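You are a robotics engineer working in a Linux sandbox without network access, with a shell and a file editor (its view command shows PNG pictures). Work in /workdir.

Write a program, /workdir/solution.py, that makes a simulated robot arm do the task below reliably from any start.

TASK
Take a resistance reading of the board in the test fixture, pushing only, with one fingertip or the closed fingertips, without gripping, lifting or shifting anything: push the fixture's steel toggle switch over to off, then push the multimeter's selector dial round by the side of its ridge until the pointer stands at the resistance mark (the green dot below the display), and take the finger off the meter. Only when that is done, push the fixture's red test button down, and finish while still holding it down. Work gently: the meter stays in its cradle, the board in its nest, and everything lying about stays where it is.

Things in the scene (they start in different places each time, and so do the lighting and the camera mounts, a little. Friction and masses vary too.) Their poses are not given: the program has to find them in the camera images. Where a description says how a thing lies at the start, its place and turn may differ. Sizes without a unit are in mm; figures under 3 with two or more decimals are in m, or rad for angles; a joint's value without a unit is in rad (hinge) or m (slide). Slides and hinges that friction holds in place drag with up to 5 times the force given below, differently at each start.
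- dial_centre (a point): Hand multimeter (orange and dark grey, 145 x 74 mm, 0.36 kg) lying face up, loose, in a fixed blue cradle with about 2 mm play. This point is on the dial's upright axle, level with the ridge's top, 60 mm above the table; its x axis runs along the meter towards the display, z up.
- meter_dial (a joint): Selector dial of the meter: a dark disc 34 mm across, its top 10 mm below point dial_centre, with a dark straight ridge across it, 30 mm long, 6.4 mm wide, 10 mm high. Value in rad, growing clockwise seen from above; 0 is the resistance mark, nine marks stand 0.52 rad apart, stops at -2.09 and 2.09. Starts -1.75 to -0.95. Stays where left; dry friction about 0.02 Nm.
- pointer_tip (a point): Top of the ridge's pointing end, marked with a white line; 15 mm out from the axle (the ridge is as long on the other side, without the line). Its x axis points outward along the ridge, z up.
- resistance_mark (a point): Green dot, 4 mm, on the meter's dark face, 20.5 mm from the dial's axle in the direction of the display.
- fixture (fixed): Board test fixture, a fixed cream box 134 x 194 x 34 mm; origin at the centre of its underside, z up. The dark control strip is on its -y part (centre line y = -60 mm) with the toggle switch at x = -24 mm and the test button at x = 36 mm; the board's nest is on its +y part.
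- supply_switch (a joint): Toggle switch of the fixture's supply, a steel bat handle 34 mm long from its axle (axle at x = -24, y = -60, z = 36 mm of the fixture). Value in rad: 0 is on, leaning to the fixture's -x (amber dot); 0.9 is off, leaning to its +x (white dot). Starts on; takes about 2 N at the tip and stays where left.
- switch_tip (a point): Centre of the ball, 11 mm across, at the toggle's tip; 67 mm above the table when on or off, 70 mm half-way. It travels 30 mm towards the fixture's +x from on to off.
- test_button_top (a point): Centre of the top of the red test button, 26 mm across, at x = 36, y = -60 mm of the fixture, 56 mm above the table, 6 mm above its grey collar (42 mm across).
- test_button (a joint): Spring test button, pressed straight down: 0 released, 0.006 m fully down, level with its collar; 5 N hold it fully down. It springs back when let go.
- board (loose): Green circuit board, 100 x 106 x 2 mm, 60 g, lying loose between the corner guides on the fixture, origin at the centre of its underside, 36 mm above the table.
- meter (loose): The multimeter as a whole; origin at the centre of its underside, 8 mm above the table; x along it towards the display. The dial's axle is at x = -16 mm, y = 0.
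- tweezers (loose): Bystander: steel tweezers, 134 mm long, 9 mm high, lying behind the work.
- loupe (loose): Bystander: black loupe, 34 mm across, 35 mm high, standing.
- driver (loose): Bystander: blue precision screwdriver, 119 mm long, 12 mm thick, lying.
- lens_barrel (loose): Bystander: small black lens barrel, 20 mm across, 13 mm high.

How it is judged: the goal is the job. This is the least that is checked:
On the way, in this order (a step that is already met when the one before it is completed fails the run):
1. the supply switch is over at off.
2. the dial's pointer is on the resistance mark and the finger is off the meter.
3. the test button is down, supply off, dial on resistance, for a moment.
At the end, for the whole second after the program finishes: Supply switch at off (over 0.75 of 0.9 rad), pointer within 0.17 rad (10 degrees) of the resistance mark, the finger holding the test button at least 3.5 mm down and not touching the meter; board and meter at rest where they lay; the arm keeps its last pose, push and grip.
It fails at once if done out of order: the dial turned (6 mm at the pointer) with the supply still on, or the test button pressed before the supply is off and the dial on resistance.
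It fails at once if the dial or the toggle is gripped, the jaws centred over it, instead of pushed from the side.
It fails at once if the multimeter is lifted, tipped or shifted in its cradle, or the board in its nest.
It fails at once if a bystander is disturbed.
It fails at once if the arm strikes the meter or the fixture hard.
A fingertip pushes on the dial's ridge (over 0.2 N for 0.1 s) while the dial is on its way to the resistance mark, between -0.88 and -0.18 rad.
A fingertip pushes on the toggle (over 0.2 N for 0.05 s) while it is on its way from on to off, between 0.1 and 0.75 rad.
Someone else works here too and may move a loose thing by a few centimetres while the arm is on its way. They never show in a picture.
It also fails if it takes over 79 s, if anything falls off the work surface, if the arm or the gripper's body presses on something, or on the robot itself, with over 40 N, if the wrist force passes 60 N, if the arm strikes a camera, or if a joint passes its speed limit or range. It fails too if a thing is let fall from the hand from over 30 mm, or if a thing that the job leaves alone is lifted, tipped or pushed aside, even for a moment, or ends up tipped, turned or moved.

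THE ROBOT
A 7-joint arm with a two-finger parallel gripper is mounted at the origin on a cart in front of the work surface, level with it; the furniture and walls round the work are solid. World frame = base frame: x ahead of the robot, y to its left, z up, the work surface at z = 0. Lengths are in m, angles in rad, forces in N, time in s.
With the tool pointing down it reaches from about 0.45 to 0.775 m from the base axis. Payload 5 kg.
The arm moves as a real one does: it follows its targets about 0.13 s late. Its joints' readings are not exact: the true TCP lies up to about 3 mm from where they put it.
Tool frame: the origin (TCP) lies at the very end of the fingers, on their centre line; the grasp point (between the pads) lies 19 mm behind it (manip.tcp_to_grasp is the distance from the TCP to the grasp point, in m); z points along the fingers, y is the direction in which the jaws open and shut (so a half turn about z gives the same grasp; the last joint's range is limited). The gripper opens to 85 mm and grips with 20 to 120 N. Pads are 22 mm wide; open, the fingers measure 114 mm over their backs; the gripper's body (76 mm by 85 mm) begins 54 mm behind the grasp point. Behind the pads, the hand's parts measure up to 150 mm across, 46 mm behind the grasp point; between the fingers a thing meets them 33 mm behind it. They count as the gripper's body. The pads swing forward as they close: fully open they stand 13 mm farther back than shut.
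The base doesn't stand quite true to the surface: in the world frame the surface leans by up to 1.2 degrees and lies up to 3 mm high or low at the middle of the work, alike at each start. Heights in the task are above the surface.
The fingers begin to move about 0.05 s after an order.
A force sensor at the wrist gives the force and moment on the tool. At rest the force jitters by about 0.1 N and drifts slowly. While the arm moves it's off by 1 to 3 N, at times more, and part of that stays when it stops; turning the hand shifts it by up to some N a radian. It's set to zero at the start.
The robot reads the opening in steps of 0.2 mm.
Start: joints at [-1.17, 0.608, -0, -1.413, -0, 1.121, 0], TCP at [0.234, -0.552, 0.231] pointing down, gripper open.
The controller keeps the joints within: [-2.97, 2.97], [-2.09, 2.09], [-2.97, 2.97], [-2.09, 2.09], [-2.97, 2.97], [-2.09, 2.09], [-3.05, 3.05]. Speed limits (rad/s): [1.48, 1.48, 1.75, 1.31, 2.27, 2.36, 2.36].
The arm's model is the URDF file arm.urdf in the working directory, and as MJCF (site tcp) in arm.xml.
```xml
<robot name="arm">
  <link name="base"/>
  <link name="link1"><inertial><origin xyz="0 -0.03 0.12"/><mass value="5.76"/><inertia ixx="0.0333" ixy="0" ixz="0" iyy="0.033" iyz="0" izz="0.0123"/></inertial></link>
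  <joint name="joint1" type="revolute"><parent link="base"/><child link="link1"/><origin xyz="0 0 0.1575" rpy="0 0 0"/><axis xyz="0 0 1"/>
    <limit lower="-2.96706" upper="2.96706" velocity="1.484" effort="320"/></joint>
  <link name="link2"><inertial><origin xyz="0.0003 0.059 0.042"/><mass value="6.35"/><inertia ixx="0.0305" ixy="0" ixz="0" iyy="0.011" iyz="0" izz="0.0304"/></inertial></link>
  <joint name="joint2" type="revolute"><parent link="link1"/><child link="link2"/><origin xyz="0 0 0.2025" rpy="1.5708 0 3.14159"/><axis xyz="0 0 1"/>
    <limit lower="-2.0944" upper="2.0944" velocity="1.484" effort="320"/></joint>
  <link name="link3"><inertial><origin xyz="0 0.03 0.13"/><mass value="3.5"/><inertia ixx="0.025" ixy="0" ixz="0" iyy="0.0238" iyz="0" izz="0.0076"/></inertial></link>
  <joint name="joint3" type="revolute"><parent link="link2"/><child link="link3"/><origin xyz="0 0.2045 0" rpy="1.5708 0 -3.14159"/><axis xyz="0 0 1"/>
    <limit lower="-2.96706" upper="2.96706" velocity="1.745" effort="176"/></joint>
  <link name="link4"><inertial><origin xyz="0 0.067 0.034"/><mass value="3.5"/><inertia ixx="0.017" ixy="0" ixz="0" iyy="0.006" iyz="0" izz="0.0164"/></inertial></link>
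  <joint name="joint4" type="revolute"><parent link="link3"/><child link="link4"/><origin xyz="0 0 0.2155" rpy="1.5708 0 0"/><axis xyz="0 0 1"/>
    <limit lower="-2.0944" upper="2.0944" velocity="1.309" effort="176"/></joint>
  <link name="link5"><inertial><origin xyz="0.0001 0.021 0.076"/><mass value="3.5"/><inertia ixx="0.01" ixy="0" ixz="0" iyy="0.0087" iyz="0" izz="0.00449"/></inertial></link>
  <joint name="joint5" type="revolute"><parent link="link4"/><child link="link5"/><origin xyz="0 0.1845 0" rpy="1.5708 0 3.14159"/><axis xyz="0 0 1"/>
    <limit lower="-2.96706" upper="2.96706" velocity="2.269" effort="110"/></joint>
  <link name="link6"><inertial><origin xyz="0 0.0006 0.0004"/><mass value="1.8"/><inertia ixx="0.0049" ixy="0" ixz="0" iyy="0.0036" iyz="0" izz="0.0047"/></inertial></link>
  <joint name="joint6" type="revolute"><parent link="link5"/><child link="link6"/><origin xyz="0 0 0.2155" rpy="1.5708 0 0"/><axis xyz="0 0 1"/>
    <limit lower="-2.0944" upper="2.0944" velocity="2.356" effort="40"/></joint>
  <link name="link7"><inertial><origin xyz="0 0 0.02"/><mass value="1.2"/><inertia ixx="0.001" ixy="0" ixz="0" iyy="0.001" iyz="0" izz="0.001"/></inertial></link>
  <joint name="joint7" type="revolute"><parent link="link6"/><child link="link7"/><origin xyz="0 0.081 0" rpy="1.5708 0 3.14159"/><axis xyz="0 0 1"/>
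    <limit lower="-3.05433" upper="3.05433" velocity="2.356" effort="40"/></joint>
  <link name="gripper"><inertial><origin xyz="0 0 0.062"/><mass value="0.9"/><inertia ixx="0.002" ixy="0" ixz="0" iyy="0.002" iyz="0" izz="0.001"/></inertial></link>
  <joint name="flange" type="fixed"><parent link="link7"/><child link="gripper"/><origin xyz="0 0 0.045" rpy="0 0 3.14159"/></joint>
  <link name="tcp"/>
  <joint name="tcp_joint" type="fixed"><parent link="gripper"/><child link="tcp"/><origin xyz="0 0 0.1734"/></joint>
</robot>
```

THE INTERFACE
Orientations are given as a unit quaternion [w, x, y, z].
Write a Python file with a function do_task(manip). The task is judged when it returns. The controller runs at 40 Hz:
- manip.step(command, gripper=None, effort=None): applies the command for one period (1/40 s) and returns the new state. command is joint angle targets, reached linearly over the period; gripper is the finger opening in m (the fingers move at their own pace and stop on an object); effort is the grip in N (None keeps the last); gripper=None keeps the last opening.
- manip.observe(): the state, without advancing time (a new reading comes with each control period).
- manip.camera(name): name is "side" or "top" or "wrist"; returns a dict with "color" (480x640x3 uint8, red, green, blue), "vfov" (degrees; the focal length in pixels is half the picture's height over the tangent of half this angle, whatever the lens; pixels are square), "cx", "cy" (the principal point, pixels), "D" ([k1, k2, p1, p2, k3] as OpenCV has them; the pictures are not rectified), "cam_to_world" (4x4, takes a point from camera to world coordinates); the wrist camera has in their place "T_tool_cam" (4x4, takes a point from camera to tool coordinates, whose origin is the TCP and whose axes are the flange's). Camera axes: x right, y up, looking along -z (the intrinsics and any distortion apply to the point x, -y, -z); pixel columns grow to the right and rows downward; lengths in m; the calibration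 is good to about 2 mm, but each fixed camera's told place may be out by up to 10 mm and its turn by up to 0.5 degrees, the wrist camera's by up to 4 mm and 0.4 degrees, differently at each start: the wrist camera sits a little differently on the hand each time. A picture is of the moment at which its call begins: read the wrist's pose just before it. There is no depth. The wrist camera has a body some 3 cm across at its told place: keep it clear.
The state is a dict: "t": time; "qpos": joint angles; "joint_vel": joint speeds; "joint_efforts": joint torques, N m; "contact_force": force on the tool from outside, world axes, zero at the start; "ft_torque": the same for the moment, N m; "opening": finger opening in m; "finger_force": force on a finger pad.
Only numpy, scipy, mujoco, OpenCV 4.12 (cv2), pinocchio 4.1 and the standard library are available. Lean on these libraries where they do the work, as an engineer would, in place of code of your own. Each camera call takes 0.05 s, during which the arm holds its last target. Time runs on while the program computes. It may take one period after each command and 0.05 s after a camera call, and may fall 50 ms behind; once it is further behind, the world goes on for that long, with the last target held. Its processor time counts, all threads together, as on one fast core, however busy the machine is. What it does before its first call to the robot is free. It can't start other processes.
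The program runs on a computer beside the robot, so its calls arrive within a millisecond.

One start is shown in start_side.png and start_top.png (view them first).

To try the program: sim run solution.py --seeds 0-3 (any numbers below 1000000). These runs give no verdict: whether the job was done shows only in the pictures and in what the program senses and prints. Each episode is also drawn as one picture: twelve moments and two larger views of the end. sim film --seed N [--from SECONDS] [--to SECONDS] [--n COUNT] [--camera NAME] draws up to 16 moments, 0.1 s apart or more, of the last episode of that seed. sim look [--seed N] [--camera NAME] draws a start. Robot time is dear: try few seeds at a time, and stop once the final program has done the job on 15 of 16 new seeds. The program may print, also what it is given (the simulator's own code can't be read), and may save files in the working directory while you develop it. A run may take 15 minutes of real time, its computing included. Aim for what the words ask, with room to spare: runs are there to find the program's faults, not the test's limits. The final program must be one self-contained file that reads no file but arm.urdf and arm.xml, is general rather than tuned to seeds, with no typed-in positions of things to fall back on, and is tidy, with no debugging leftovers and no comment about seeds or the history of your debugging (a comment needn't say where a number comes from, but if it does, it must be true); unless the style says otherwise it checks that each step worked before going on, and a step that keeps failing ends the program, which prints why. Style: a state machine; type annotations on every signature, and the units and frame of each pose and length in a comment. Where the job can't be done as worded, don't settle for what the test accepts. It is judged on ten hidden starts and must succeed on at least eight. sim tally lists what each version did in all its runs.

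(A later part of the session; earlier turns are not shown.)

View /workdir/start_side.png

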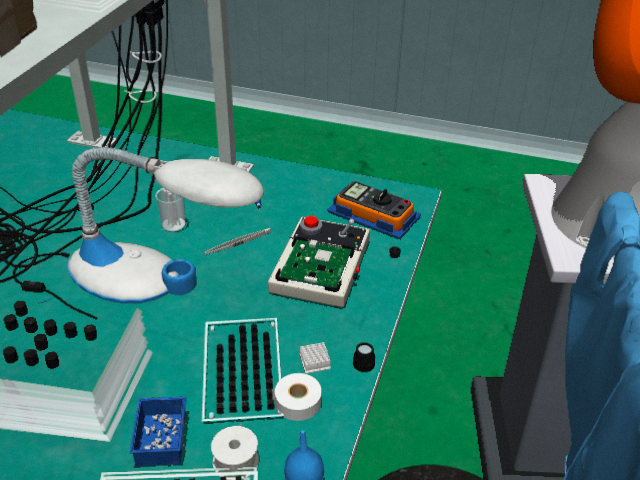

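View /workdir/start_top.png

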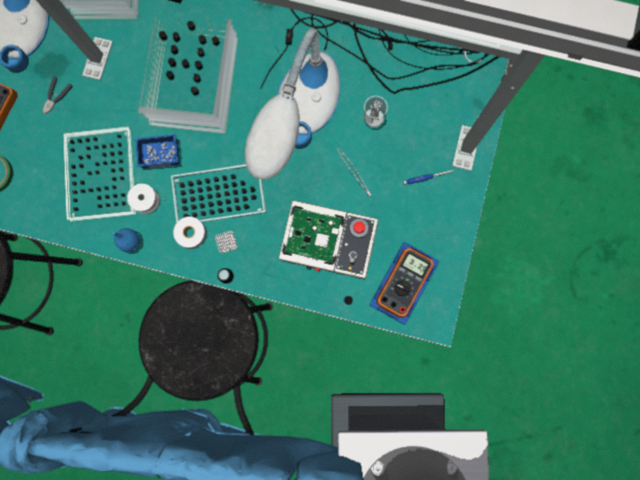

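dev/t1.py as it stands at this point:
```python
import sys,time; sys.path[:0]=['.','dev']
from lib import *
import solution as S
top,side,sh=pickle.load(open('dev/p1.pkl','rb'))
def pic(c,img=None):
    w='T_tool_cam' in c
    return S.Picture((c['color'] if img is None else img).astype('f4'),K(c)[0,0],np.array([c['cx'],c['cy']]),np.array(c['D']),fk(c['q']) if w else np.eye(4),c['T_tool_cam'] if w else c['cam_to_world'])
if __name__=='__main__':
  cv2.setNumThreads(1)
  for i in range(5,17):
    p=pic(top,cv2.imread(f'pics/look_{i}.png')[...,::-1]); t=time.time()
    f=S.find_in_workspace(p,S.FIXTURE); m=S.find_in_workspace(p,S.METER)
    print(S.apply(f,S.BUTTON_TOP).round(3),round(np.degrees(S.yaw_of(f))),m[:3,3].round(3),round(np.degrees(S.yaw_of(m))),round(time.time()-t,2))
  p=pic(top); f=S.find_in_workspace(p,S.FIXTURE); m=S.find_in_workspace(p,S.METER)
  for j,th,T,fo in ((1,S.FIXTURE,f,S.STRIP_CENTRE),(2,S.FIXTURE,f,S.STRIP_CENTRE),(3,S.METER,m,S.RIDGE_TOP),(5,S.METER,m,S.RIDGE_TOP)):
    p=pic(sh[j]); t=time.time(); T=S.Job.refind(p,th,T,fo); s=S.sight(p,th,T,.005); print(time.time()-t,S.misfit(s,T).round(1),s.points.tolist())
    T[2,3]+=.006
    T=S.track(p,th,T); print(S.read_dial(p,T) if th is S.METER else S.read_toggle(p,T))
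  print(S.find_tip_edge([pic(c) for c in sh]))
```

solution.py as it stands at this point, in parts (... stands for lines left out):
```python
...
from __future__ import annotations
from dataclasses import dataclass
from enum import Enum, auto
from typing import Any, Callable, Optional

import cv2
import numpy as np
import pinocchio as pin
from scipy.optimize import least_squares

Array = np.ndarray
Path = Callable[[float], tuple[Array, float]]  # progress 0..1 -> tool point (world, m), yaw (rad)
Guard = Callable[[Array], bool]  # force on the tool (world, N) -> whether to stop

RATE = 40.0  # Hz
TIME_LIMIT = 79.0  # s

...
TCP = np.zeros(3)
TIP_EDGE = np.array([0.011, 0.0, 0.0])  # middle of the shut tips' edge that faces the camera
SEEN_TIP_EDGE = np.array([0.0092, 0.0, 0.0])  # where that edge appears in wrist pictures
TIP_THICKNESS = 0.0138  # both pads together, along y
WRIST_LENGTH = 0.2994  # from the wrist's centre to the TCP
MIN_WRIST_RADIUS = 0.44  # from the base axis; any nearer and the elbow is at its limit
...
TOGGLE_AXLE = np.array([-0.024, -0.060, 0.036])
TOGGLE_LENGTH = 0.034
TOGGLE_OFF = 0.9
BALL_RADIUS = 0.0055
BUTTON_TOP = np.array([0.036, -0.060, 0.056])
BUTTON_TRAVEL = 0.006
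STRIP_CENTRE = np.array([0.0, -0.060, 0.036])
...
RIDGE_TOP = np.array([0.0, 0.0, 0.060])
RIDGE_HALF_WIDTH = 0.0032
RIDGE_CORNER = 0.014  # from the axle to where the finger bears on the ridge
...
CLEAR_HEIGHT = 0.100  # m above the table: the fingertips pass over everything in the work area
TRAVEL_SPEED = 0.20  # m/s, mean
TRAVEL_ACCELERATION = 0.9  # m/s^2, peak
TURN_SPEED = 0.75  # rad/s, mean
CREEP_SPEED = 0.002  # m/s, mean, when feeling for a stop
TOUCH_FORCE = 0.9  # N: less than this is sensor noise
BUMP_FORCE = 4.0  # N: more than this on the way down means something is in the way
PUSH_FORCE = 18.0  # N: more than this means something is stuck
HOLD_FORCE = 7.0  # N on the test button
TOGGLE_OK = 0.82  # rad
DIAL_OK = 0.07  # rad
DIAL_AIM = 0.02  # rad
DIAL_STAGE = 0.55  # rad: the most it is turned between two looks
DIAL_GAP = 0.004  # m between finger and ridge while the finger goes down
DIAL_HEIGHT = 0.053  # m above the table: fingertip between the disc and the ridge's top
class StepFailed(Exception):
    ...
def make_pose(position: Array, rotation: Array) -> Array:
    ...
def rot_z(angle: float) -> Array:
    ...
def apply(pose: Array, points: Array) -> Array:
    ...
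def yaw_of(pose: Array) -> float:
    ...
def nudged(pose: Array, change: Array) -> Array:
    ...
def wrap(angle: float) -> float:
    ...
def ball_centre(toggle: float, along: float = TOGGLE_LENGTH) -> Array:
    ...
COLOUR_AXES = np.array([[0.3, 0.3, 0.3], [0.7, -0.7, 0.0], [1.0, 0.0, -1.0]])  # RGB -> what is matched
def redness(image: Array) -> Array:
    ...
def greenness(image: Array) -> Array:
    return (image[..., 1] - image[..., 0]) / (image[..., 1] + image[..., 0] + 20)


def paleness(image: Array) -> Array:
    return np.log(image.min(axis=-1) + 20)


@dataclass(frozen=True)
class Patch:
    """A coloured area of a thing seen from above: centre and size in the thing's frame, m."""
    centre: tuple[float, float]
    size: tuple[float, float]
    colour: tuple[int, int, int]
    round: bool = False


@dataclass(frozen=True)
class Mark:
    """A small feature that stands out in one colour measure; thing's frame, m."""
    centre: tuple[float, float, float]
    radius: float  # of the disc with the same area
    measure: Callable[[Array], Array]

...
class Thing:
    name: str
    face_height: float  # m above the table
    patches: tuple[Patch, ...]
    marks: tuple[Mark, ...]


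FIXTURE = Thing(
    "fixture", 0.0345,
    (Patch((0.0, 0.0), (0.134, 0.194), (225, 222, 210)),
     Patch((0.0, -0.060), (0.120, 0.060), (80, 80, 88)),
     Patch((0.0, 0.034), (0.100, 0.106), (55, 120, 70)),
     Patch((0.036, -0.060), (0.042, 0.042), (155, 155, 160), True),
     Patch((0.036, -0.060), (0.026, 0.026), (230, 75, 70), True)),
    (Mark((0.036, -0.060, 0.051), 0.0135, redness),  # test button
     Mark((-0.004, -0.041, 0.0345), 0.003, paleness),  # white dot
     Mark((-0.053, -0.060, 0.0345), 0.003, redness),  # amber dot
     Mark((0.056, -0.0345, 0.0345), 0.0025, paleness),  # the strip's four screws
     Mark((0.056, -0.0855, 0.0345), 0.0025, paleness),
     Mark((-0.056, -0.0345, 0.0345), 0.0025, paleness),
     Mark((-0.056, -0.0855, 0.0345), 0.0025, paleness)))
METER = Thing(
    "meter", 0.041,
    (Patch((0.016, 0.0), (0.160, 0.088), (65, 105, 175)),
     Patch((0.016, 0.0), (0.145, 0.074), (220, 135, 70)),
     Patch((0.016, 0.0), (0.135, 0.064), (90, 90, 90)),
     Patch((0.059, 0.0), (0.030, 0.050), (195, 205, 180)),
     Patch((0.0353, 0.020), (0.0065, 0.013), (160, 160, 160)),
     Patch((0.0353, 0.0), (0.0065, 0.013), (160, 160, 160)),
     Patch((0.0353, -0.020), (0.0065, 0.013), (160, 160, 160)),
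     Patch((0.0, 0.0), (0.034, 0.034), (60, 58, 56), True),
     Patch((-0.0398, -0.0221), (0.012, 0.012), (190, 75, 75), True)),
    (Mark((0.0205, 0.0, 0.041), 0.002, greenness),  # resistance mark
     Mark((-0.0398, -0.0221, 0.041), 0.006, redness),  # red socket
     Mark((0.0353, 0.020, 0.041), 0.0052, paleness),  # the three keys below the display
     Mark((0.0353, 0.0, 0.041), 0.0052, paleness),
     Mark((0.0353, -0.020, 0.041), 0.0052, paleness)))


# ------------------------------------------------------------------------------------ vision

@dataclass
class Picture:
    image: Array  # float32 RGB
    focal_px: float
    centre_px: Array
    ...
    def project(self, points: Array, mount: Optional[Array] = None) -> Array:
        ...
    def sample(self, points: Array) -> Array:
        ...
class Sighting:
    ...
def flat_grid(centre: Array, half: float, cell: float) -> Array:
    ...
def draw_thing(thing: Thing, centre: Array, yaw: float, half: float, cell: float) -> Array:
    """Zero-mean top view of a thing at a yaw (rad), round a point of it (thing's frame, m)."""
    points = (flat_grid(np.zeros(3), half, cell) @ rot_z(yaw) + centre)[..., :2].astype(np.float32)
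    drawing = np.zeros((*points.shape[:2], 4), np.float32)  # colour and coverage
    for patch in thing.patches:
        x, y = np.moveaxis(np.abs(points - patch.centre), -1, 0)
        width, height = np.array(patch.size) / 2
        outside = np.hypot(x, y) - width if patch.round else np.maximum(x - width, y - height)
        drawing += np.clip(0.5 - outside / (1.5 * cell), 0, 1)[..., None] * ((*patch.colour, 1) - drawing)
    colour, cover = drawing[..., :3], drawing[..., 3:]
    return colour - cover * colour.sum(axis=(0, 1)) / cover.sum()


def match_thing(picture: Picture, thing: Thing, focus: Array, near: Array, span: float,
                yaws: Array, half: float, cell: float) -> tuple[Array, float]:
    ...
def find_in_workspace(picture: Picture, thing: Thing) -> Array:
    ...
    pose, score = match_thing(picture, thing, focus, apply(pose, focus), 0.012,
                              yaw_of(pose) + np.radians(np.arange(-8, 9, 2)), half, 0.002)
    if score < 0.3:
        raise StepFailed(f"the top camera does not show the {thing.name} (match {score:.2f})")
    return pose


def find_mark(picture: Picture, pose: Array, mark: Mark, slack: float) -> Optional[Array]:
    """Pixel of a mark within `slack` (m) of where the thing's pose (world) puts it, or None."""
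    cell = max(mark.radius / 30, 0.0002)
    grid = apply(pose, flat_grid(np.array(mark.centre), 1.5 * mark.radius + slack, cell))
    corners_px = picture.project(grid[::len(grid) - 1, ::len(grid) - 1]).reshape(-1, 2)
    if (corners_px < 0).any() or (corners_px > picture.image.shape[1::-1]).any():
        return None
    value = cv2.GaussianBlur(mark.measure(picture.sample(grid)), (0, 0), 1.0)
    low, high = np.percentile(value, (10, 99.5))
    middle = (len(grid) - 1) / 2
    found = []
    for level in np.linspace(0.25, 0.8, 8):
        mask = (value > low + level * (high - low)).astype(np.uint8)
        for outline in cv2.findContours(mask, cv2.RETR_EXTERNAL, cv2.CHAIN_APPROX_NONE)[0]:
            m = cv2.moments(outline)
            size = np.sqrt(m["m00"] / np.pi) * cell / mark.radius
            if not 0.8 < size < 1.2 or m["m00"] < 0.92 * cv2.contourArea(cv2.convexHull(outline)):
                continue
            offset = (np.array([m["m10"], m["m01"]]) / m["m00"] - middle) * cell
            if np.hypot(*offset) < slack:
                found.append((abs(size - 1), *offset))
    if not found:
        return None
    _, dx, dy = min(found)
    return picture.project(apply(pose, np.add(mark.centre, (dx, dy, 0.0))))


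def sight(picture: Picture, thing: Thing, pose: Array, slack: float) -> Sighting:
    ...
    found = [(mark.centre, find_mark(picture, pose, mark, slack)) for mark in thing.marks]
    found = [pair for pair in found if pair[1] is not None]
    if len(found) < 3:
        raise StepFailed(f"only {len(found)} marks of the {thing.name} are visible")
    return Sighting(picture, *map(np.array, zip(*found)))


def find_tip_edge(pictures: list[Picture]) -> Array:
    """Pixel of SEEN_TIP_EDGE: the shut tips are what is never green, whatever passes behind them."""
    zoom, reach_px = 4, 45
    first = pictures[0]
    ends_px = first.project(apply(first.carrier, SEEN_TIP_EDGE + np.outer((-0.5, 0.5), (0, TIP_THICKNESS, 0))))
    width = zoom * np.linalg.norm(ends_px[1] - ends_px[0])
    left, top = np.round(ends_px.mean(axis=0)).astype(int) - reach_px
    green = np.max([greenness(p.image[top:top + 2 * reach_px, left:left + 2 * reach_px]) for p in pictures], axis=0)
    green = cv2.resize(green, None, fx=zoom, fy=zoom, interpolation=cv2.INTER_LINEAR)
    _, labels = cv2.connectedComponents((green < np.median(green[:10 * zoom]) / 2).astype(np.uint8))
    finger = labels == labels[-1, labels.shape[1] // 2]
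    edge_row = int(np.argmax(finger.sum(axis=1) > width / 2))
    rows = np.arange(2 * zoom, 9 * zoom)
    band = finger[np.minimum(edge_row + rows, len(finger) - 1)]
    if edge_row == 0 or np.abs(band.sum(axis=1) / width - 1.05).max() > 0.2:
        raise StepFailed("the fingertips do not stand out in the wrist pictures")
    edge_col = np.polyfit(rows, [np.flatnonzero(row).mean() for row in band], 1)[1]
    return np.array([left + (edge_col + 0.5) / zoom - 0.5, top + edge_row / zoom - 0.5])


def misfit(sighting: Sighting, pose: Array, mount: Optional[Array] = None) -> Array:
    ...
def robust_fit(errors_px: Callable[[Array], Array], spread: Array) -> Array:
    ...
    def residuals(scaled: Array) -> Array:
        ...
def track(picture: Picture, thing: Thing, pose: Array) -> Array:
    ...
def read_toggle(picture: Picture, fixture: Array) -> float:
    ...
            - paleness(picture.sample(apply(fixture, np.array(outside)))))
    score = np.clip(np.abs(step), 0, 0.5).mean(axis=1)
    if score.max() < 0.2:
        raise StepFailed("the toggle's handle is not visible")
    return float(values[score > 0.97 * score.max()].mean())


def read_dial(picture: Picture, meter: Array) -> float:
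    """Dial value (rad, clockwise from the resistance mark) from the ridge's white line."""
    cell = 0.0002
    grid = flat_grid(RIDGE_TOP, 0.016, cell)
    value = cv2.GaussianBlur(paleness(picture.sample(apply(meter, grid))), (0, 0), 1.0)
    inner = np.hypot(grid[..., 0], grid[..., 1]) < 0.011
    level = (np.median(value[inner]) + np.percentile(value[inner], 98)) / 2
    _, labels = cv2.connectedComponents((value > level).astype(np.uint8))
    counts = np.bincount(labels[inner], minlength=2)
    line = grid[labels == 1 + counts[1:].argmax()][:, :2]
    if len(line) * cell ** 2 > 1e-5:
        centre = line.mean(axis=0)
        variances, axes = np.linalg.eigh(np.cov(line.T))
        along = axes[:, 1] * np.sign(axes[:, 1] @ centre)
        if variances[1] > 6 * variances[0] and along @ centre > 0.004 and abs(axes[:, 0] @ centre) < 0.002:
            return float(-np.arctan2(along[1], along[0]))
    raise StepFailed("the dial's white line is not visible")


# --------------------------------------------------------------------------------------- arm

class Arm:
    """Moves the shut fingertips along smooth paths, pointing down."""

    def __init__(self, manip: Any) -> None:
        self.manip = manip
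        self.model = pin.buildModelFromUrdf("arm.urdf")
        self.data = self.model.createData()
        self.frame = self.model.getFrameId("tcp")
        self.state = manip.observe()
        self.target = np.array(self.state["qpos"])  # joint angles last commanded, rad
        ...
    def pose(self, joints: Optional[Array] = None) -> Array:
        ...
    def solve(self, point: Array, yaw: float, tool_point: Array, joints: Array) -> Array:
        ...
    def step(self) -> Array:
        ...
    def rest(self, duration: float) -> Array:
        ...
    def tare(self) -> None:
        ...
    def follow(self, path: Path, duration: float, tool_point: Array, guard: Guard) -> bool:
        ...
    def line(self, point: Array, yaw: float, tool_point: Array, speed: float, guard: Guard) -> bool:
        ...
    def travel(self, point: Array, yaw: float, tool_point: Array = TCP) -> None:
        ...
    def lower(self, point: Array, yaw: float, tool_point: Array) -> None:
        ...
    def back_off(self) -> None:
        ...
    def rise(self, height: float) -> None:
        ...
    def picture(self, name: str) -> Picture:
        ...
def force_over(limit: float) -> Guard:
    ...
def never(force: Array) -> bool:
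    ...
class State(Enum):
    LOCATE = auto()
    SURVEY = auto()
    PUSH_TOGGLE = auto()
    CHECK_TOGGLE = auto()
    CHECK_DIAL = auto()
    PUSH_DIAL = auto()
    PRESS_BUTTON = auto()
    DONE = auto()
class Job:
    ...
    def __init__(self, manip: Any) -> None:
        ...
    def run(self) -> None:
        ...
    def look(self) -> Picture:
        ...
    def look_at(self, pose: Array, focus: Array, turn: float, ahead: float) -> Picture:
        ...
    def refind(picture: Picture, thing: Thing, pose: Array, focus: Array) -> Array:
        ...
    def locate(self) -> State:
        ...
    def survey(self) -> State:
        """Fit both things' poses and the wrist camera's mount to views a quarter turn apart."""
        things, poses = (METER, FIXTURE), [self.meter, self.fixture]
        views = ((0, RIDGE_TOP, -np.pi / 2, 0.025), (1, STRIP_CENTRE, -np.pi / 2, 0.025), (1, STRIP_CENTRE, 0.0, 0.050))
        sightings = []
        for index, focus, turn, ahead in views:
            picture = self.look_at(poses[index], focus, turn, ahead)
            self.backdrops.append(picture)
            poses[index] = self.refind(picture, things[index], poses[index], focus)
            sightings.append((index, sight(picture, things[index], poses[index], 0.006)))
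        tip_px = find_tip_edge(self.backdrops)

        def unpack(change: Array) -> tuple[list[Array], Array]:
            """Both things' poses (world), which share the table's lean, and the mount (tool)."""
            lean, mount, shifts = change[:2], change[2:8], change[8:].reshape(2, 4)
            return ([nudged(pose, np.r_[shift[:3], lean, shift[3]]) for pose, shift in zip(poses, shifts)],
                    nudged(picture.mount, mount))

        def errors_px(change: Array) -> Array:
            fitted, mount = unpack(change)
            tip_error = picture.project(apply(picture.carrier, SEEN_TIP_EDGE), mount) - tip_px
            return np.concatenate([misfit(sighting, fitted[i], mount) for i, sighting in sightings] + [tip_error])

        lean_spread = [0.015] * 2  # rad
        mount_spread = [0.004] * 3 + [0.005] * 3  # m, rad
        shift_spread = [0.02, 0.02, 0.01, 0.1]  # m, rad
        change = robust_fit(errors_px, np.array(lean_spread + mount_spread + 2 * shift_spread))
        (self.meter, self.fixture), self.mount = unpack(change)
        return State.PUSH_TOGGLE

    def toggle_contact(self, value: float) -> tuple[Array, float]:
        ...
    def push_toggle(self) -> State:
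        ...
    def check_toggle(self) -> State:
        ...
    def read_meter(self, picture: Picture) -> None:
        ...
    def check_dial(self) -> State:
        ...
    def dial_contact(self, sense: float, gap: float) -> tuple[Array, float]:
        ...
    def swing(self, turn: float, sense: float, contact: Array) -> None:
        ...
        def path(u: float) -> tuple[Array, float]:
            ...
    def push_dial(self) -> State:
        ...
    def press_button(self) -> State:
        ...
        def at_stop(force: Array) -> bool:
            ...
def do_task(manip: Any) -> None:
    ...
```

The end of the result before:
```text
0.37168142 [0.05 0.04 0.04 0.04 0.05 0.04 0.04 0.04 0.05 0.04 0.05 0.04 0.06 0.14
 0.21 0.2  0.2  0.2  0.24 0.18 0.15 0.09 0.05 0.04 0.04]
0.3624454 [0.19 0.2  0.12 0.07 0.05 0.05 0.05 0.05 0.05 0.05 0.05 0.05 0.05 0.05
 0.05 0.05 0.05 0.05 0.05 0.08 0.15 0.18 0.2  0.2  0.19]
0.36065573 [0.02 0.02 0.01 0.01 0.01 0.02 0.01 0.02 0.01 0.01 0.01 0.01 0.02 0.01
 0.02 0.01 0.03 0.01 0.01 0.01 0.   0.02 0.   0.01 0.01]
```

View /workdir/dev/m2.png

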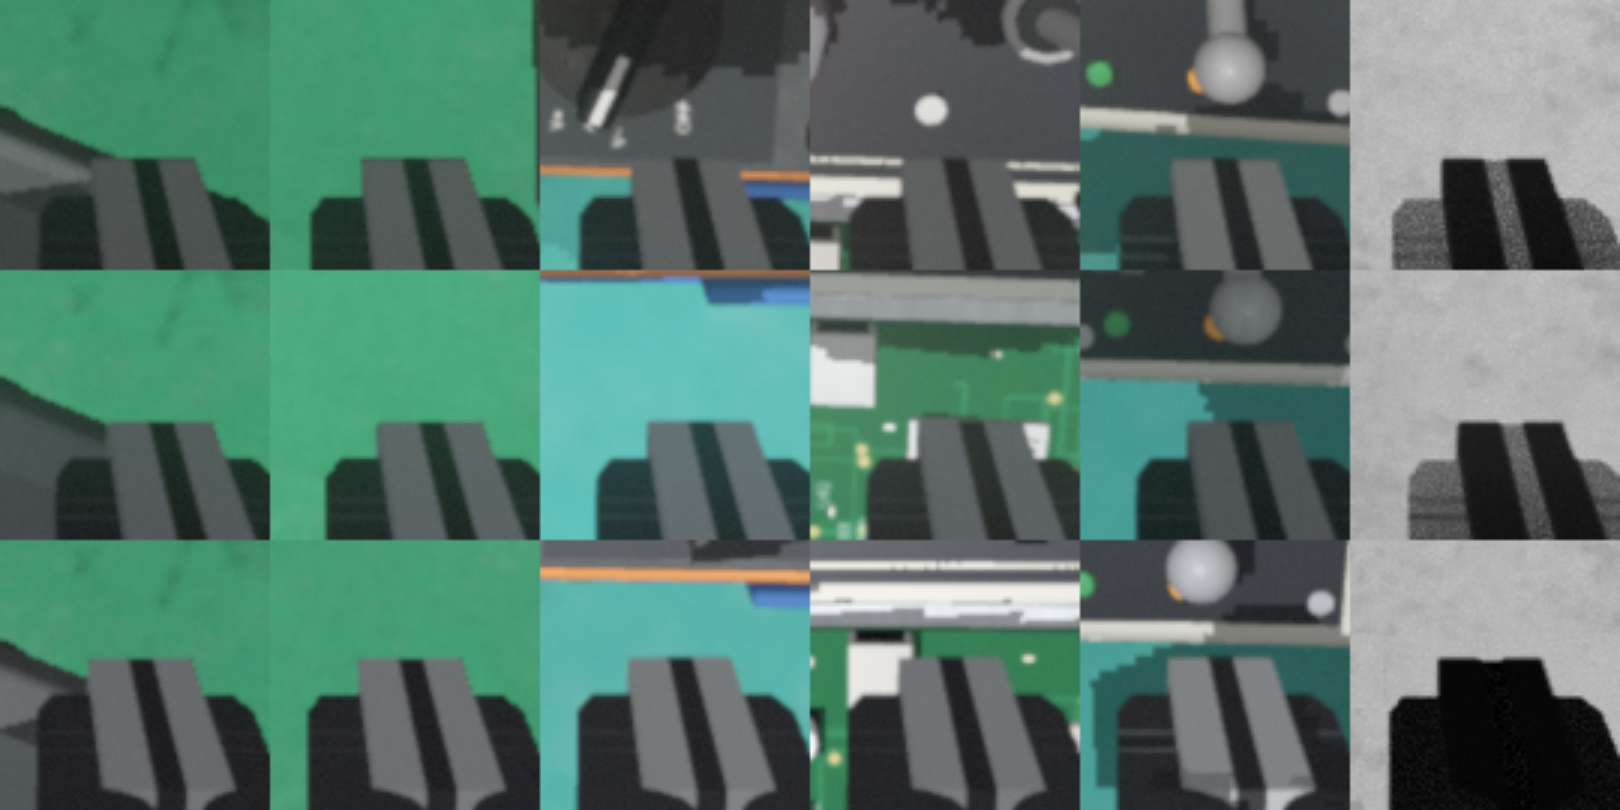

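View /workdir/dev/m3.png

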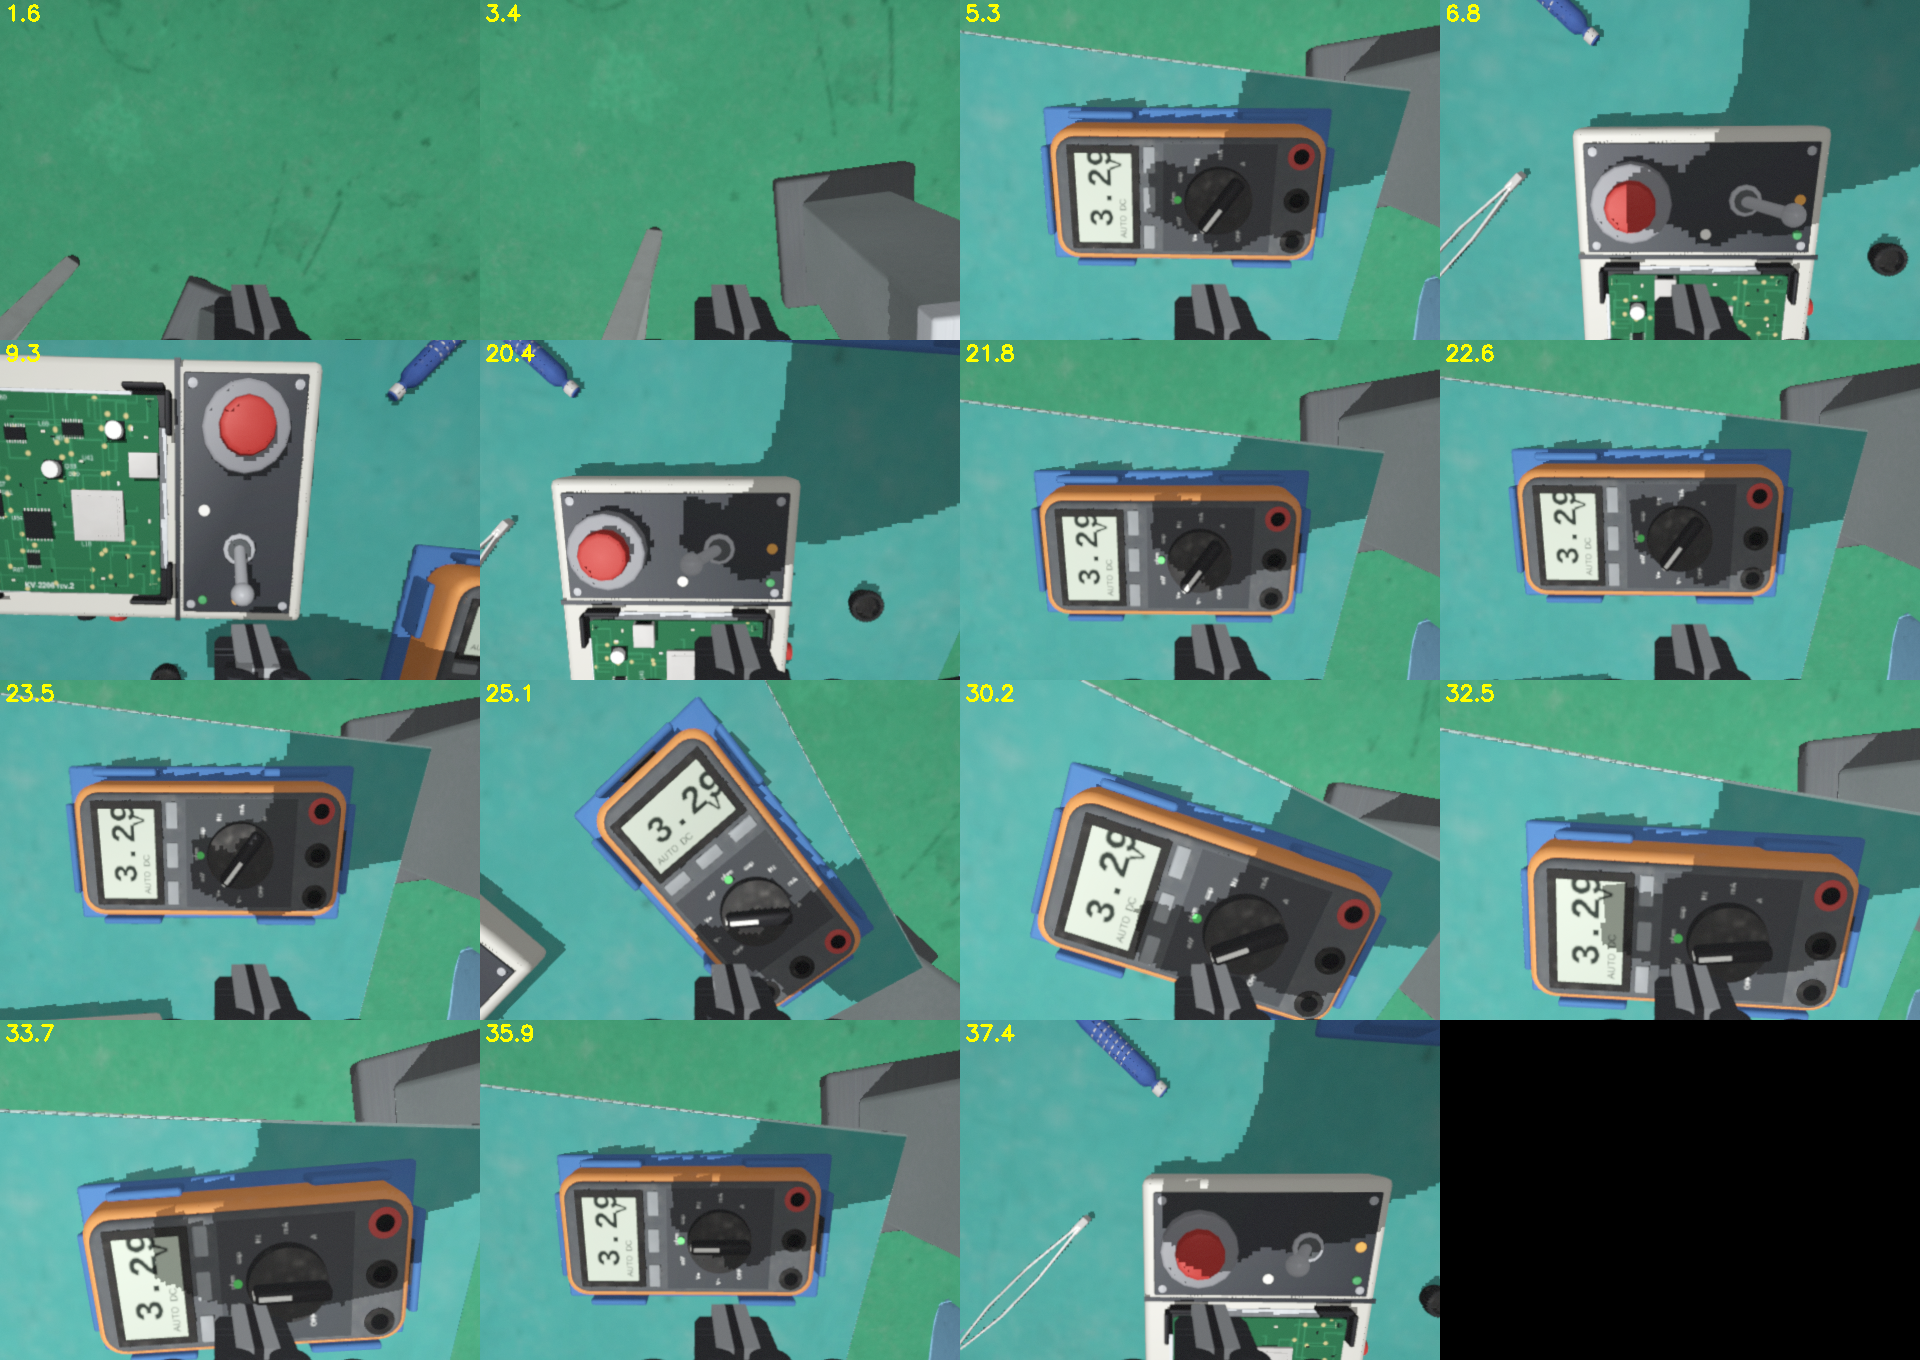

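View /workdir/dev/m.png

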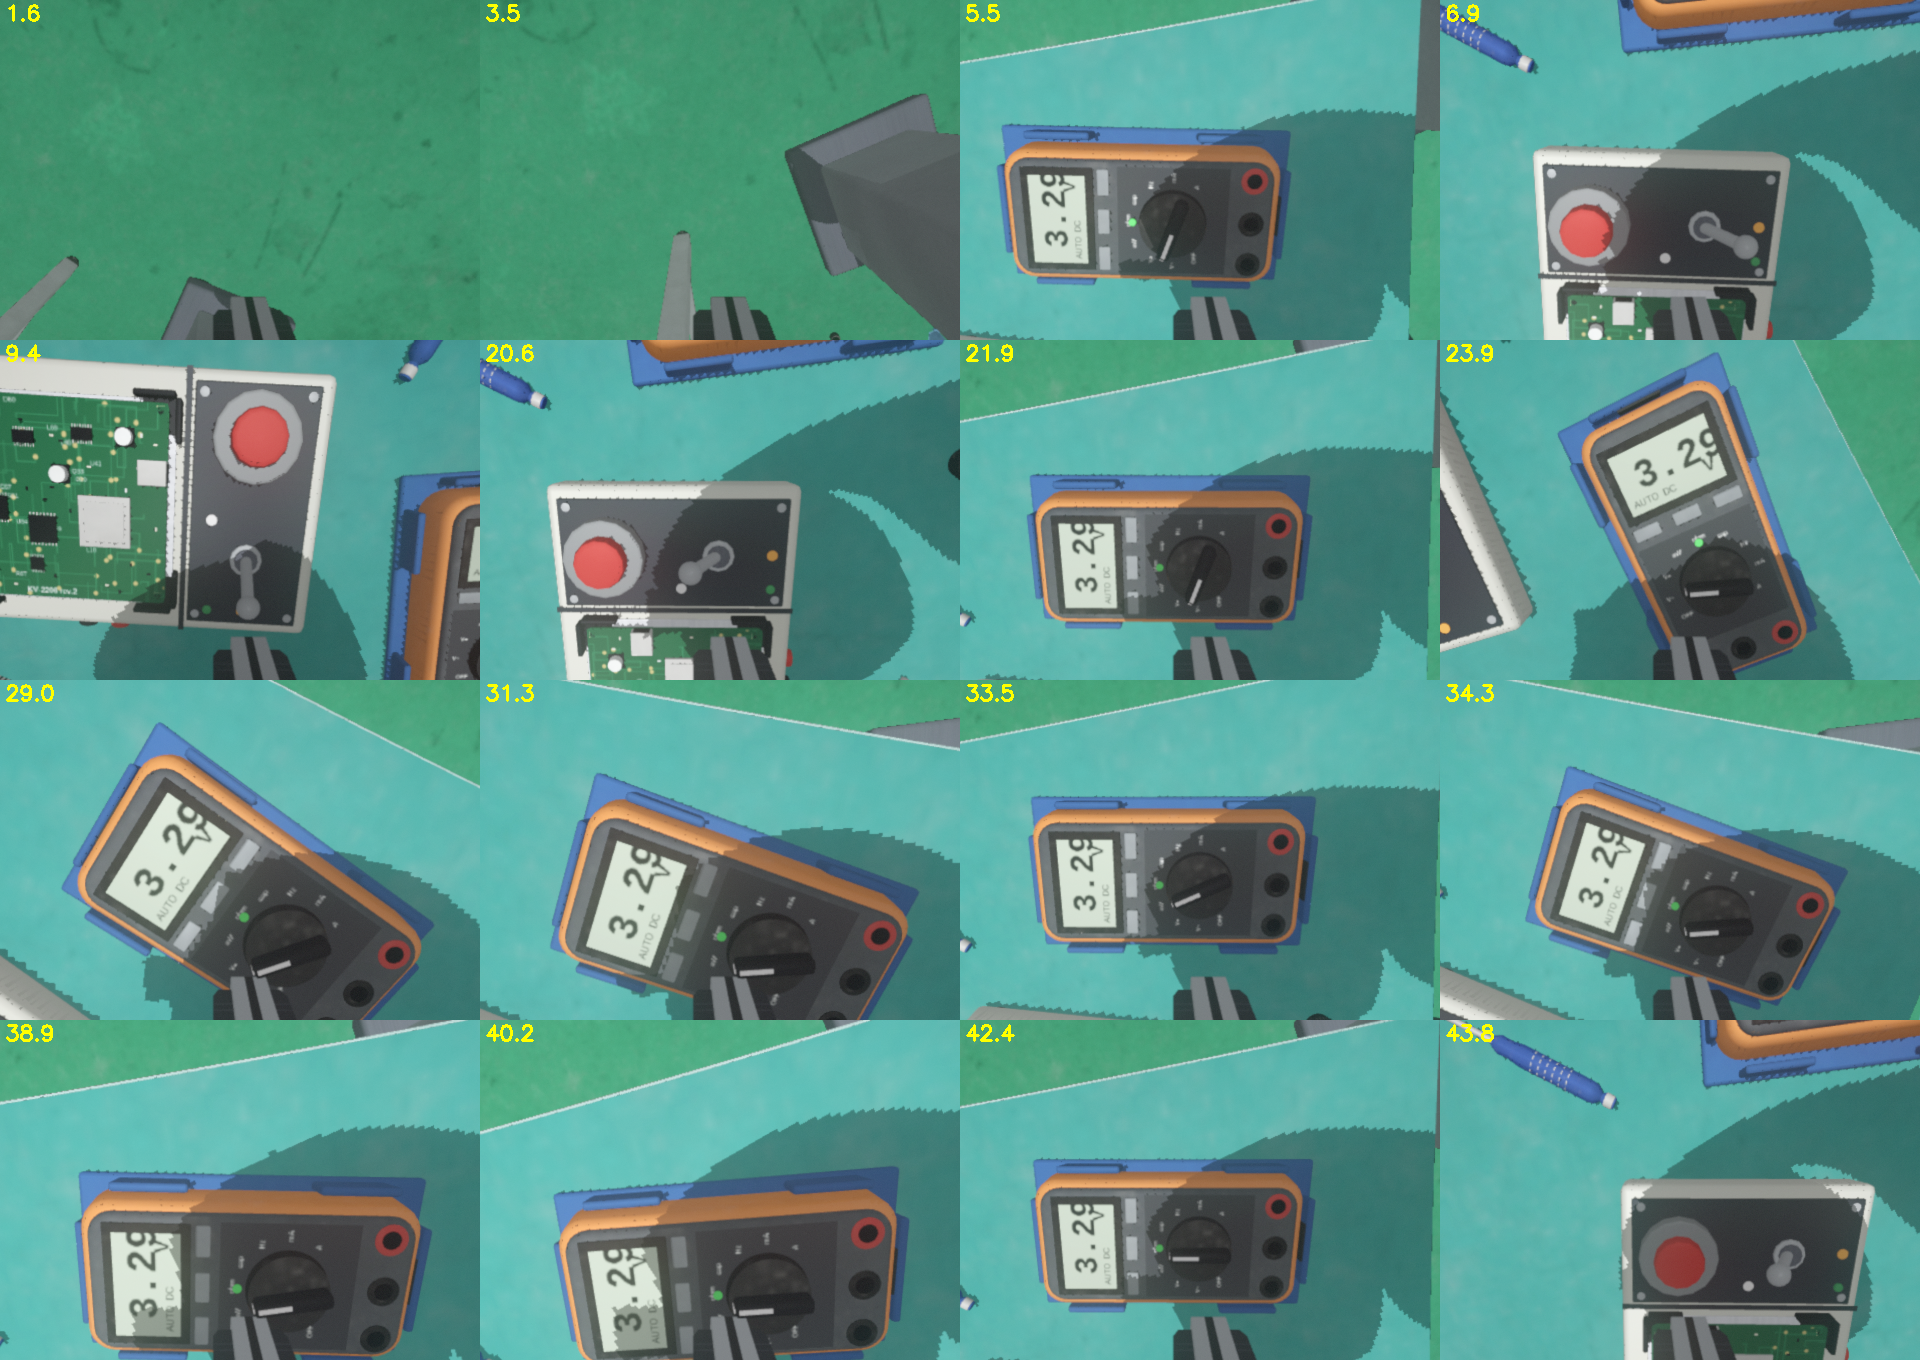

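```bash
cd /workdir; python - <<'E'
s=open('solution.py').read()
def rep(a,b):
    global s
    assert a in s,a
    s=s.replace(a,b)
rep("from scipy.optimize import least_squares\n","from scipy.optimize import least_squares\nfrom scipy.stats import theilslopes\n")
i=s.index("@dataclass(frozen=True)\nclass Patch"); j=s.index("@dataclass(frozen=True)\nclass Thing")
s=s[:i]+'''def darkness(image: Array) -> Array:
    return -paleness(image)


@dataclass(frozen=True)
class Shape:
    """A disc (size: its diameter) or a rectangle (size: along x and y); thing's frame, m."""
    centre: tuple[float, float]
    size: tuple[float, ...]

    def cover(self, points: Array, softness: float) -> Array:
        """1 at points (m) inside the shape, fading to 0 across an edge `softness` (m) wide."""
        offset = np.abs(points[..., :2] - self.centre)
        if len(self.size) == 1:
            outside = np.linalg.norm(offset, axis=-1) - self.size[0] / 2
        else:
            outside = (offset - np.array(self.size) / 2).max(axis=-1)
        return np.clip(0.5 - outside / softness, 0, 1).astype(np.float32)


@dataclass(frozen=True)
class Patch(Shape):
    """A coloured area of a thing seen from above."""
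    colour: tuple[int, int, int]


@dataclass(frozen=True)
class Mark(Shape):
    """A crisp feature that stands out in one colour measure."""
    height: float  # m above the table
    measure: Callable[[Array], Array]


'''+s[j:]
i=s.index("FIXTURE = Thing("); j=s.index("# ------------------------------------------------------------------------------------ vision")
s=s[:i]+'''SCREWS = [(x, y) for x in (-0.056, 0.056) for y in (-0.0855, -0.0345)]  # fixture frame, m
FIXTURE = Thing(
    "fixture", 0.0345,
    (Patch((0.0, 0.0), (0.134, 0.194), (225, 222, 210)),  # box
     Patch((0.0, -0.060), (0.120, 0.060), (80, 80, 88)),  # control strip
     Patch((0.0, 0.034), (0.100, 0.106), (55, 120, 70)),  # board
     Patch((0.036, -0.060), (0.042,), (155, 155, 160)),  # collar
     Patch((0.036, -0.060), (0.026,), (230, 75, 70))),  # test button
    (Mark((0.036, -0.060), (0.0265,), 0.051, redness),  # test button
     Mark((-0.004, -0.041), (0.006,), 0.0345, paleness),  # white dot
     Mark((-0.053, -0.060), (0.006,), 0.0345, redness),  # amber dot
     *(Mark(screw, (0.005,), 0.0345, paleness) for screw in SCREWS)))

KEYS = [(0.0353, y) for y in (-0.020, 0.0, 0.020)]  # meter frame, m
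METER = Thing(
    "meter", 0.041,
    (Patch((0.016, 0.0), (0.160, 0.088), (65, 105, 175)),  # cradle
     Patch((0.016, 0.0), (0.145, 0.074), (220, 135, 70)),  # case
     Patch((0.016, 0.0), (0.135, 0.064), (90, 90, 90)),  # face
     Patch((0.059, 0.0), (0.030, 0.050), (195, 205, 180)),  # display
     Patch((0.0, 0.0), (0.034,), (60, 58, 56)),  # dial
     Patch((-0.0398, -0.0221), (0.012,), (190, 75, 75)),  # red socket
     *(Patch(key, (0.0065, 0.013), (160, 160, 160)) for key in KEYS)),
    (Mark((0.0205, 0.0), (0.004,), 0.041, greenness),  # resistance mark
     Mark((0.059, 0.0), (0.030, 0.050), 0.041, paleness),  # display
     Mark((-0.0398, -0.0221), (0.012,), 0.041, redness),  # the three sockets
     Mark((-0.0398, 0.0), (0.012,), 0.041, darkness),
     Mark((-0.0398, 0.0221), (0.012,), 0.041, darkness),
     *(Mark(key, (0.0065, 0.013), 0.041, paleness) for key in KEYS)))


'''+s[j:]
i=s.index("    points = (flat_grid(np.zeros(3), half, cell) @ rot_z"); j=s.index("    colour, cover = drawing")
s=s[:i]+'''    points = flat_grid(np.zeros(3), half, cell) @ rot_z(yaw) + centre
    drawing = np.zeros((*points.shape[:2], 4), np.float32)  # colour and coverage
    for patch in thing.patches:
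        drawing += patch.cover(points, 1.5 * cell)[..., None] * ((*patch.colour, 1) - drawing)
'''+s[j:]
i=s.index("def find_mark("); j=s.index("def find_tip_edge")
s=s[:i]+'''def gradient(value: Array) -> Array:
    """Two-channel change of a value per cell, along columns and rows."""
    return np.dstack(cv2.blur(cv2.Sobel(value, cv2.CV_32F, dx, 1 - dx), (2, 2)) / 8 for dx in (1, 0))


def find_mark(picture: Picture, pose: Array, mark: Mark, slack: float) -> Optional[Array]:
    """Pixel of a mark within `slack` (m) of where the thing's pose (world) puts it, or None.

    It matches the directions of the outline's edges, which a shadow across the mark leaves intact.
    """
    cell, faint_edge = 0.0003, 150.0  # m; change of the measure per m
    centre, half = np.array([*mark.centre, mark.height]), max(mark.size) / 2 + 3 * cell
    outline = gradient(mark.cover(flat_grid(centre, half, cell), 2 * cell))
    edges = gradient(mark.measure(picture.sample(apply(pose, flat_grid(centre, half + slack, cell))))) / cell
    edges /= np.sqrt((edges ** 2).sum(axis=-1, keepdims=True) + faint_edge ** 2)
    score = cv2.matchTemplate(edges, outline, cv2.TM_CCORR) / np.linalg.norm(outline, axis=-1).sum()
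    _, best, _, (col, row) = cv2.minMaxLoc(score)
    if best < 0.45 or min(col, row) < 2 or max(col, row) > len(score) - 3:
        return None
    peak = cv2.moments(np.maximum(score[row - 2:row + 3, col - 2:col + 3] - 0.75 * best, 0))
    offset = np.array([col + peak["m10"] / peak["m00"], row + peak["m01"] / peak["m00"]]) - 2 - len(score) // 2
    return picture.project(apply(pose, centre + np.r_[offset * cell, 0.0]))


def sight(picture: Picture, thing: Thing, pose: Array, slack: float) -> Sighting:
    """All the marks of a thing that are found near where its pose (world) puts them."""
    found = [((*mark.centre, mark.height), find_mark(picture, pose, mark, slack)) for mark in thing.marks]
    found = [pair for pair in found if pair[1] is not None]
    if len(found) < 4:
        raise StepFailed(f"only {len(found)} marks of the {thing.name} are visible")
    return Sighting(picture, *map(np.array, zip(*found)))


'''+s[j:]
rep("np.dstack(cv2.blur(cv2.Sobel(value, cv2.CV_32F, dx, 1 - dx), (2, 2)) / 8 for dx in (1, 0))","np.dstack([cv2.Sobel(value, cv2.CV_32F, dx, 1 - dx) / 8 for dx in (1, 0)])")
rep('''    green = np.max([greenness(p.image[top:top + 2 * reach_px, left:left + 2 * reach_px]) for p in pictures], axis=0)
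''','''    windows = np.array([p.image[top:top + 2 * reach_px, left:left + 2 * reach_px] for p in pictures])
    green = (windows[..., 1] - windows[..., 0]).max(axis=0)
''')
rep("reach_px = 4, 45","reach_px = 4, 50")
rep("    finger = labels == labels[-1, labels.shape[1] // 2]\n","    finger = labels == 1 + np.bincount(labels.ravel(), minlength=2)[1:].argmax()\n")
i=s.index("def read_dial("); j=s.index("# --------------------------------------------------------------------------------------- arm")
s=s[:i]+'''def read_dial(picture: Picture, meter: Array) -> float:
    """Dial value (rad, clockwise from the resistance mark) from the direction of the white line."""
    cell, line_cells = 0.0001, 22  # m; the line's width
    along, across = np.linspace(0.002, 0.0115, 20), cell * np.arange(-32, 33)  # m from the axle
    strip = RIDGE_TOP + np.dstack([*np.meshgrid(along, across, indexing="ij"), np.zeros((len(along), len(across)))])

    def cross_sections(value: float) -> tuple[Array, Array]:
        """The line's contrast and sideways place (m) in each section of the ridge at a value (rad)."""
        pale = paleness(picture.sample(apply(meter, strip @ rot_z(value))))
        rise = cv2.GaussianBlur(pale[:, 6:] - pale[:, :-6], (0, 0), sigmaX=2.0, sigmaY=0.5)
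        contrast = np.sqrt(np.maximum(rise[:, :-line_cells], 0) * np.maximum(-rise[:, line_cells:], 0))
        weight = np.maximum(contrast - 0.6 * contrast.max(axis=1, keepdims=True), 1e-9)
        margin = 3 + line_cells // 2
        return contrast.max(axis=1), weight @ across[margin:-margin] / weight.sum(axis=1)

    value = max(np.linspace(-2.1, 2.1, 29), key=lambda guess: cross_sections(guess)[0].mean())
    for _ in range(3):
        contrast, sideways = cross_sections(value)
        slope = theilslopes(sideways, along)[0]
        value -= np.arctan(slope)
    if np.median(contrast) < 0.2 or abs(slope) > 0.02 or np.abs(np.median(sideways)) > 0.0015:
        raise StepFailed("the dial's white line is not visible")
    return float(value)


'''+s[j:]
open('solution.py','w').write(s)
E
cat > dev/t4.py <<'E'
from t1 import *
import glob,dataclasses
np.set_printoptions(suppress=True,linewidth=200)
def cases():
  for f in sorted(glob.glob('dev/logs/*.pkl')):
    L=pickle.load(open(f,'rb'))
    if L['mount'] is None: continue
    for j,c in enumerate(L['shots']):
        ev=[e for e in L['events'] if abs(e[0]-c['t'])<.01 or 0<=c['t']-e[0]<.01]
        ev=[e for e in L['events'] if abs(e[0]-c['t'])<.06]
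        T=[e[2] for e in ev if e[1]=='track']; n=[e[2][0] for e in ev if e[1]=='sight']; d=[e[2] for e in ev if e[1]=='read_dial']
        if T:
            p=pic(c); p.mount=L['mount']; yield f[9:-4],c['t'],p,(S.METER if n[0]=='meter' else S.FIXTURE),T[0],d
if __name__=='__main__':
  for f in sorted(glob.glob('dev/logs/*.pkl')):
    L=pickle.load(open(f,'rb')); print(f,S.find_tip_edge([pic(c) for c in L['shots'][1:6]]).round(1),[e[2].round(1) for e in L['events'] if e[1]=='find_tip_edge'])
  C=list(cases()); 
  orig=cv2.minMaxLoc; B=[]
  def mm(x): r=orig(x); B.append(r[1]); return r
  cv2.minMaxLoc=mm
  for th in (S.METER,S.FIXTURE):
    for m in th.marks:
        out=[]
        for sc in ([(a,) for a in (-.001,-.0005,0,.0005,.001)] if len(m.size)==1 else [(a,b) for a in (-.001,-.0005,0,.0005,.001) for b in (-.002,-.001,-.0005,0,.0005,.001,.002)]):
            B.clear(); m2=dataclasses.replace(m,size=tuple(np.add(m.size,sc)))
            for k,t,p,h,T,d in [c for c in C if c[3] is th][::3]: S.find_mark(p,T,m2,.003)
            out.append((round(np.mean(B),2),m2.size))
        print(m.centre,max(out)[0],np.round(max(out)[1],4))
E
python dev/t4.py
```

```text
dev/logs/20962.pkl [349.3 297.5] []
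dev/logs/34007.pkl [359.5 289.8] [array([359.6, 289.8])]
dev/logs/36682.pkl [351.6 292.2] [array([351.6, 292. ])]
dev/logs/50193.pkl [347.5 296.2] [array([347.5, 296.5])]
dev/logs/54413.pkl [343.2 295.2] [array([343.3, 295.2])]
dev/logs/55453.pkl [348.2 284. ] [array([348., 284.])]
dev/logs/63116.pkl [354.9 295.5] []
dev/logs/63769.pkl [351.6 298.2] [array([351.7, 298.2])]
dev/logs/77534.pkl [351.4 296.2] [array([351.4, 296.5])]
(0.0205, 0.0) 0.82 [0.0045]
(0.059, 0.0) 0.78 [0.029 0.048]
(-0.0398, -0.0221) 0.88 [0.013]
(-0.0398, 0.0) 0.89 [0.013]
(-0.0398, 0.0221) 0.77 [0.013]
(0.0353, -0.02) 0.87 [0.0055 0.0125]
(0.0353, 0.0) 0.87 [0.006 0.013]
(0.0353, 0.02) 0.83 [0.006 0.013]
(0.036, -0.06) 0.79 [0.0265]
(-0.004, -0.041) 0.97 [0.006]
(-0.053, -0.06) 0.9 [0.0065]
(-0.056, -0.0855) 0.97 [0.005]
(-0.056, -0.0345) 0.95 [0.005]
(0.056, -0.0855) 0.95 [0.005]
(0.056, -0.0345) 0.95 [0.005]
```

```bash
cd /workdir; python - <<'E'
s=open('solution.py').read()
s=s.replace("(0.030, 0.050)","(0.029, 0.048)").replace("(0.012,)","(0.013,)").replace("(0.0065, 0.013)","(0.006, 0.0128)").replace("(0.004,), 0.041","(0.0042,), 0.041")
open('solution.py','w').write(s)
E
cat > dev/t5.py <<'E'
from t4 import *
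from scipy.optimize import least_squares
C=list(cases())
for th in (S.METER,S.FIXTURE):
    P0=np.array([(*m.centre,m.height) for m in th.marks]); cs=[c for c in C if c[3] is th]
    obs=[]
    for k,t,p,h,T,d in cs:
        u=[S.find_mark(p,T,m,.004) for m in th.marks]; i=[j for j,x in enumerate(u) if x is not None]; obs.append((i,np.array([u[j] for j in i])))
    ks=sorted({c[0] for c in cs}); n=P0.size
    def parts(x):
        P=P0+x[:n].reshape(-1,3); z=x[n:n+3*len(ks)].reshape(-1,3); y=x[n+3*len(ks):].reshape(-1,3)
        return [c[2].project(S.apply(S.nudged(c[4],np.r_[w[:2],z[ks.index(c[0])],w[2]]),P[i]))-u for c,(i,u),w in zip(cs,obs,y)]
    def res(x):
        return np.r_[np.concatenate(parts(x)).ravel()/.2,x[:n]/.002,x[:3]/1e-5,(x[n:n+3*len(ks)].reshape(-1,3)/[.01,.005,.005]).ravel(),x[n+3*len(ks):]/.01]
    r=least_squares(res,np.zeros(n+3*len(ks)+3*len(cs)),loss='soft_l1',x_scale=1e-3,max_nfev=15)
    E=parts(r.x)
    for j,p in enumerate(P0+r.x[:n].reshape(-1,3)):
        e=[np.hypot(*ee[i.index(j)]) for ee,(i,u) in zip(E,obs) if j in i]; print((p*1e3).round(2),len(e),'/',len(cs),np.percentile(e,[50,90,100]).round(2))
    print((r.x[n:n+3*len(ks)].reshape(-1,3)*1e3).round(1).tolist())
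E
python dev/t5.py
```

```text
[20.5  0.  41. ] 51 / 51 [0.15 0.32 0.52]
[58.03 -0.19 40.77] 51 / 51 [0.38 1.15 1.39]
[-39.7  -22.05  40.82] 51 / 51 [0.06 0.14 0.21]
[-39.65  -0.1   40.8 ] 50 / 51 [0.07 0.16 0.26]
[-39.73  21.78  40.66] 45 / 51 [0.12 0.27 0.54]
[ 35.16 -19.96  41.35] 51 / 51 [0.13 0.21 0.51]
[35.16 -0.05 41.26] 51 / 51 [0.1  0.2  0.43]
[35.14 19.91 41.28] 51 / 51 [0.17 0.27 1.88]
[[0.7, -2.7, -3.2], [0.7, 0.5, 1.9], [0.5, 1.1, -2.1], [0.4, 1.4, 6.8], [0.4, -2.2, -0.1], [0.5, -0.9, 2.4], [0.6, 0.4, -3.6]]
[ 36. -60.  51.] 14 / 14 [0.05 0.1  0.14]
[ -3.97 -41.05  34.75] 14 / 14 [0.06 0.11 0.31]
[-53.03 -59.98  34.48] 14 / 14 [0.04 0.07 0.08]
[-56.01 -85.5   34.59] 14 / 14 [0.06 0.07 0.08]
[-56.03 -34.59  34.46] 14 / 14 [0.05 0.09 0.12]
[ 55.98 -85.49  34.69] 14 / 14 [0.08 0.18 0.34]
[ 55.97 -34.6   34.37] 14 / 14 [0.05 0.09 0.11]
[[-0.1, -0.6, 0.2], [0.1, 1.2, -1.4], [-0.2, -0.8, 0.4], [-0.0, -0.8, -0.7], [-0.1, -0.4, 0.9], [-0.0, 0.9, 0.9], [-0.1, -0.1, 0.5]]
```

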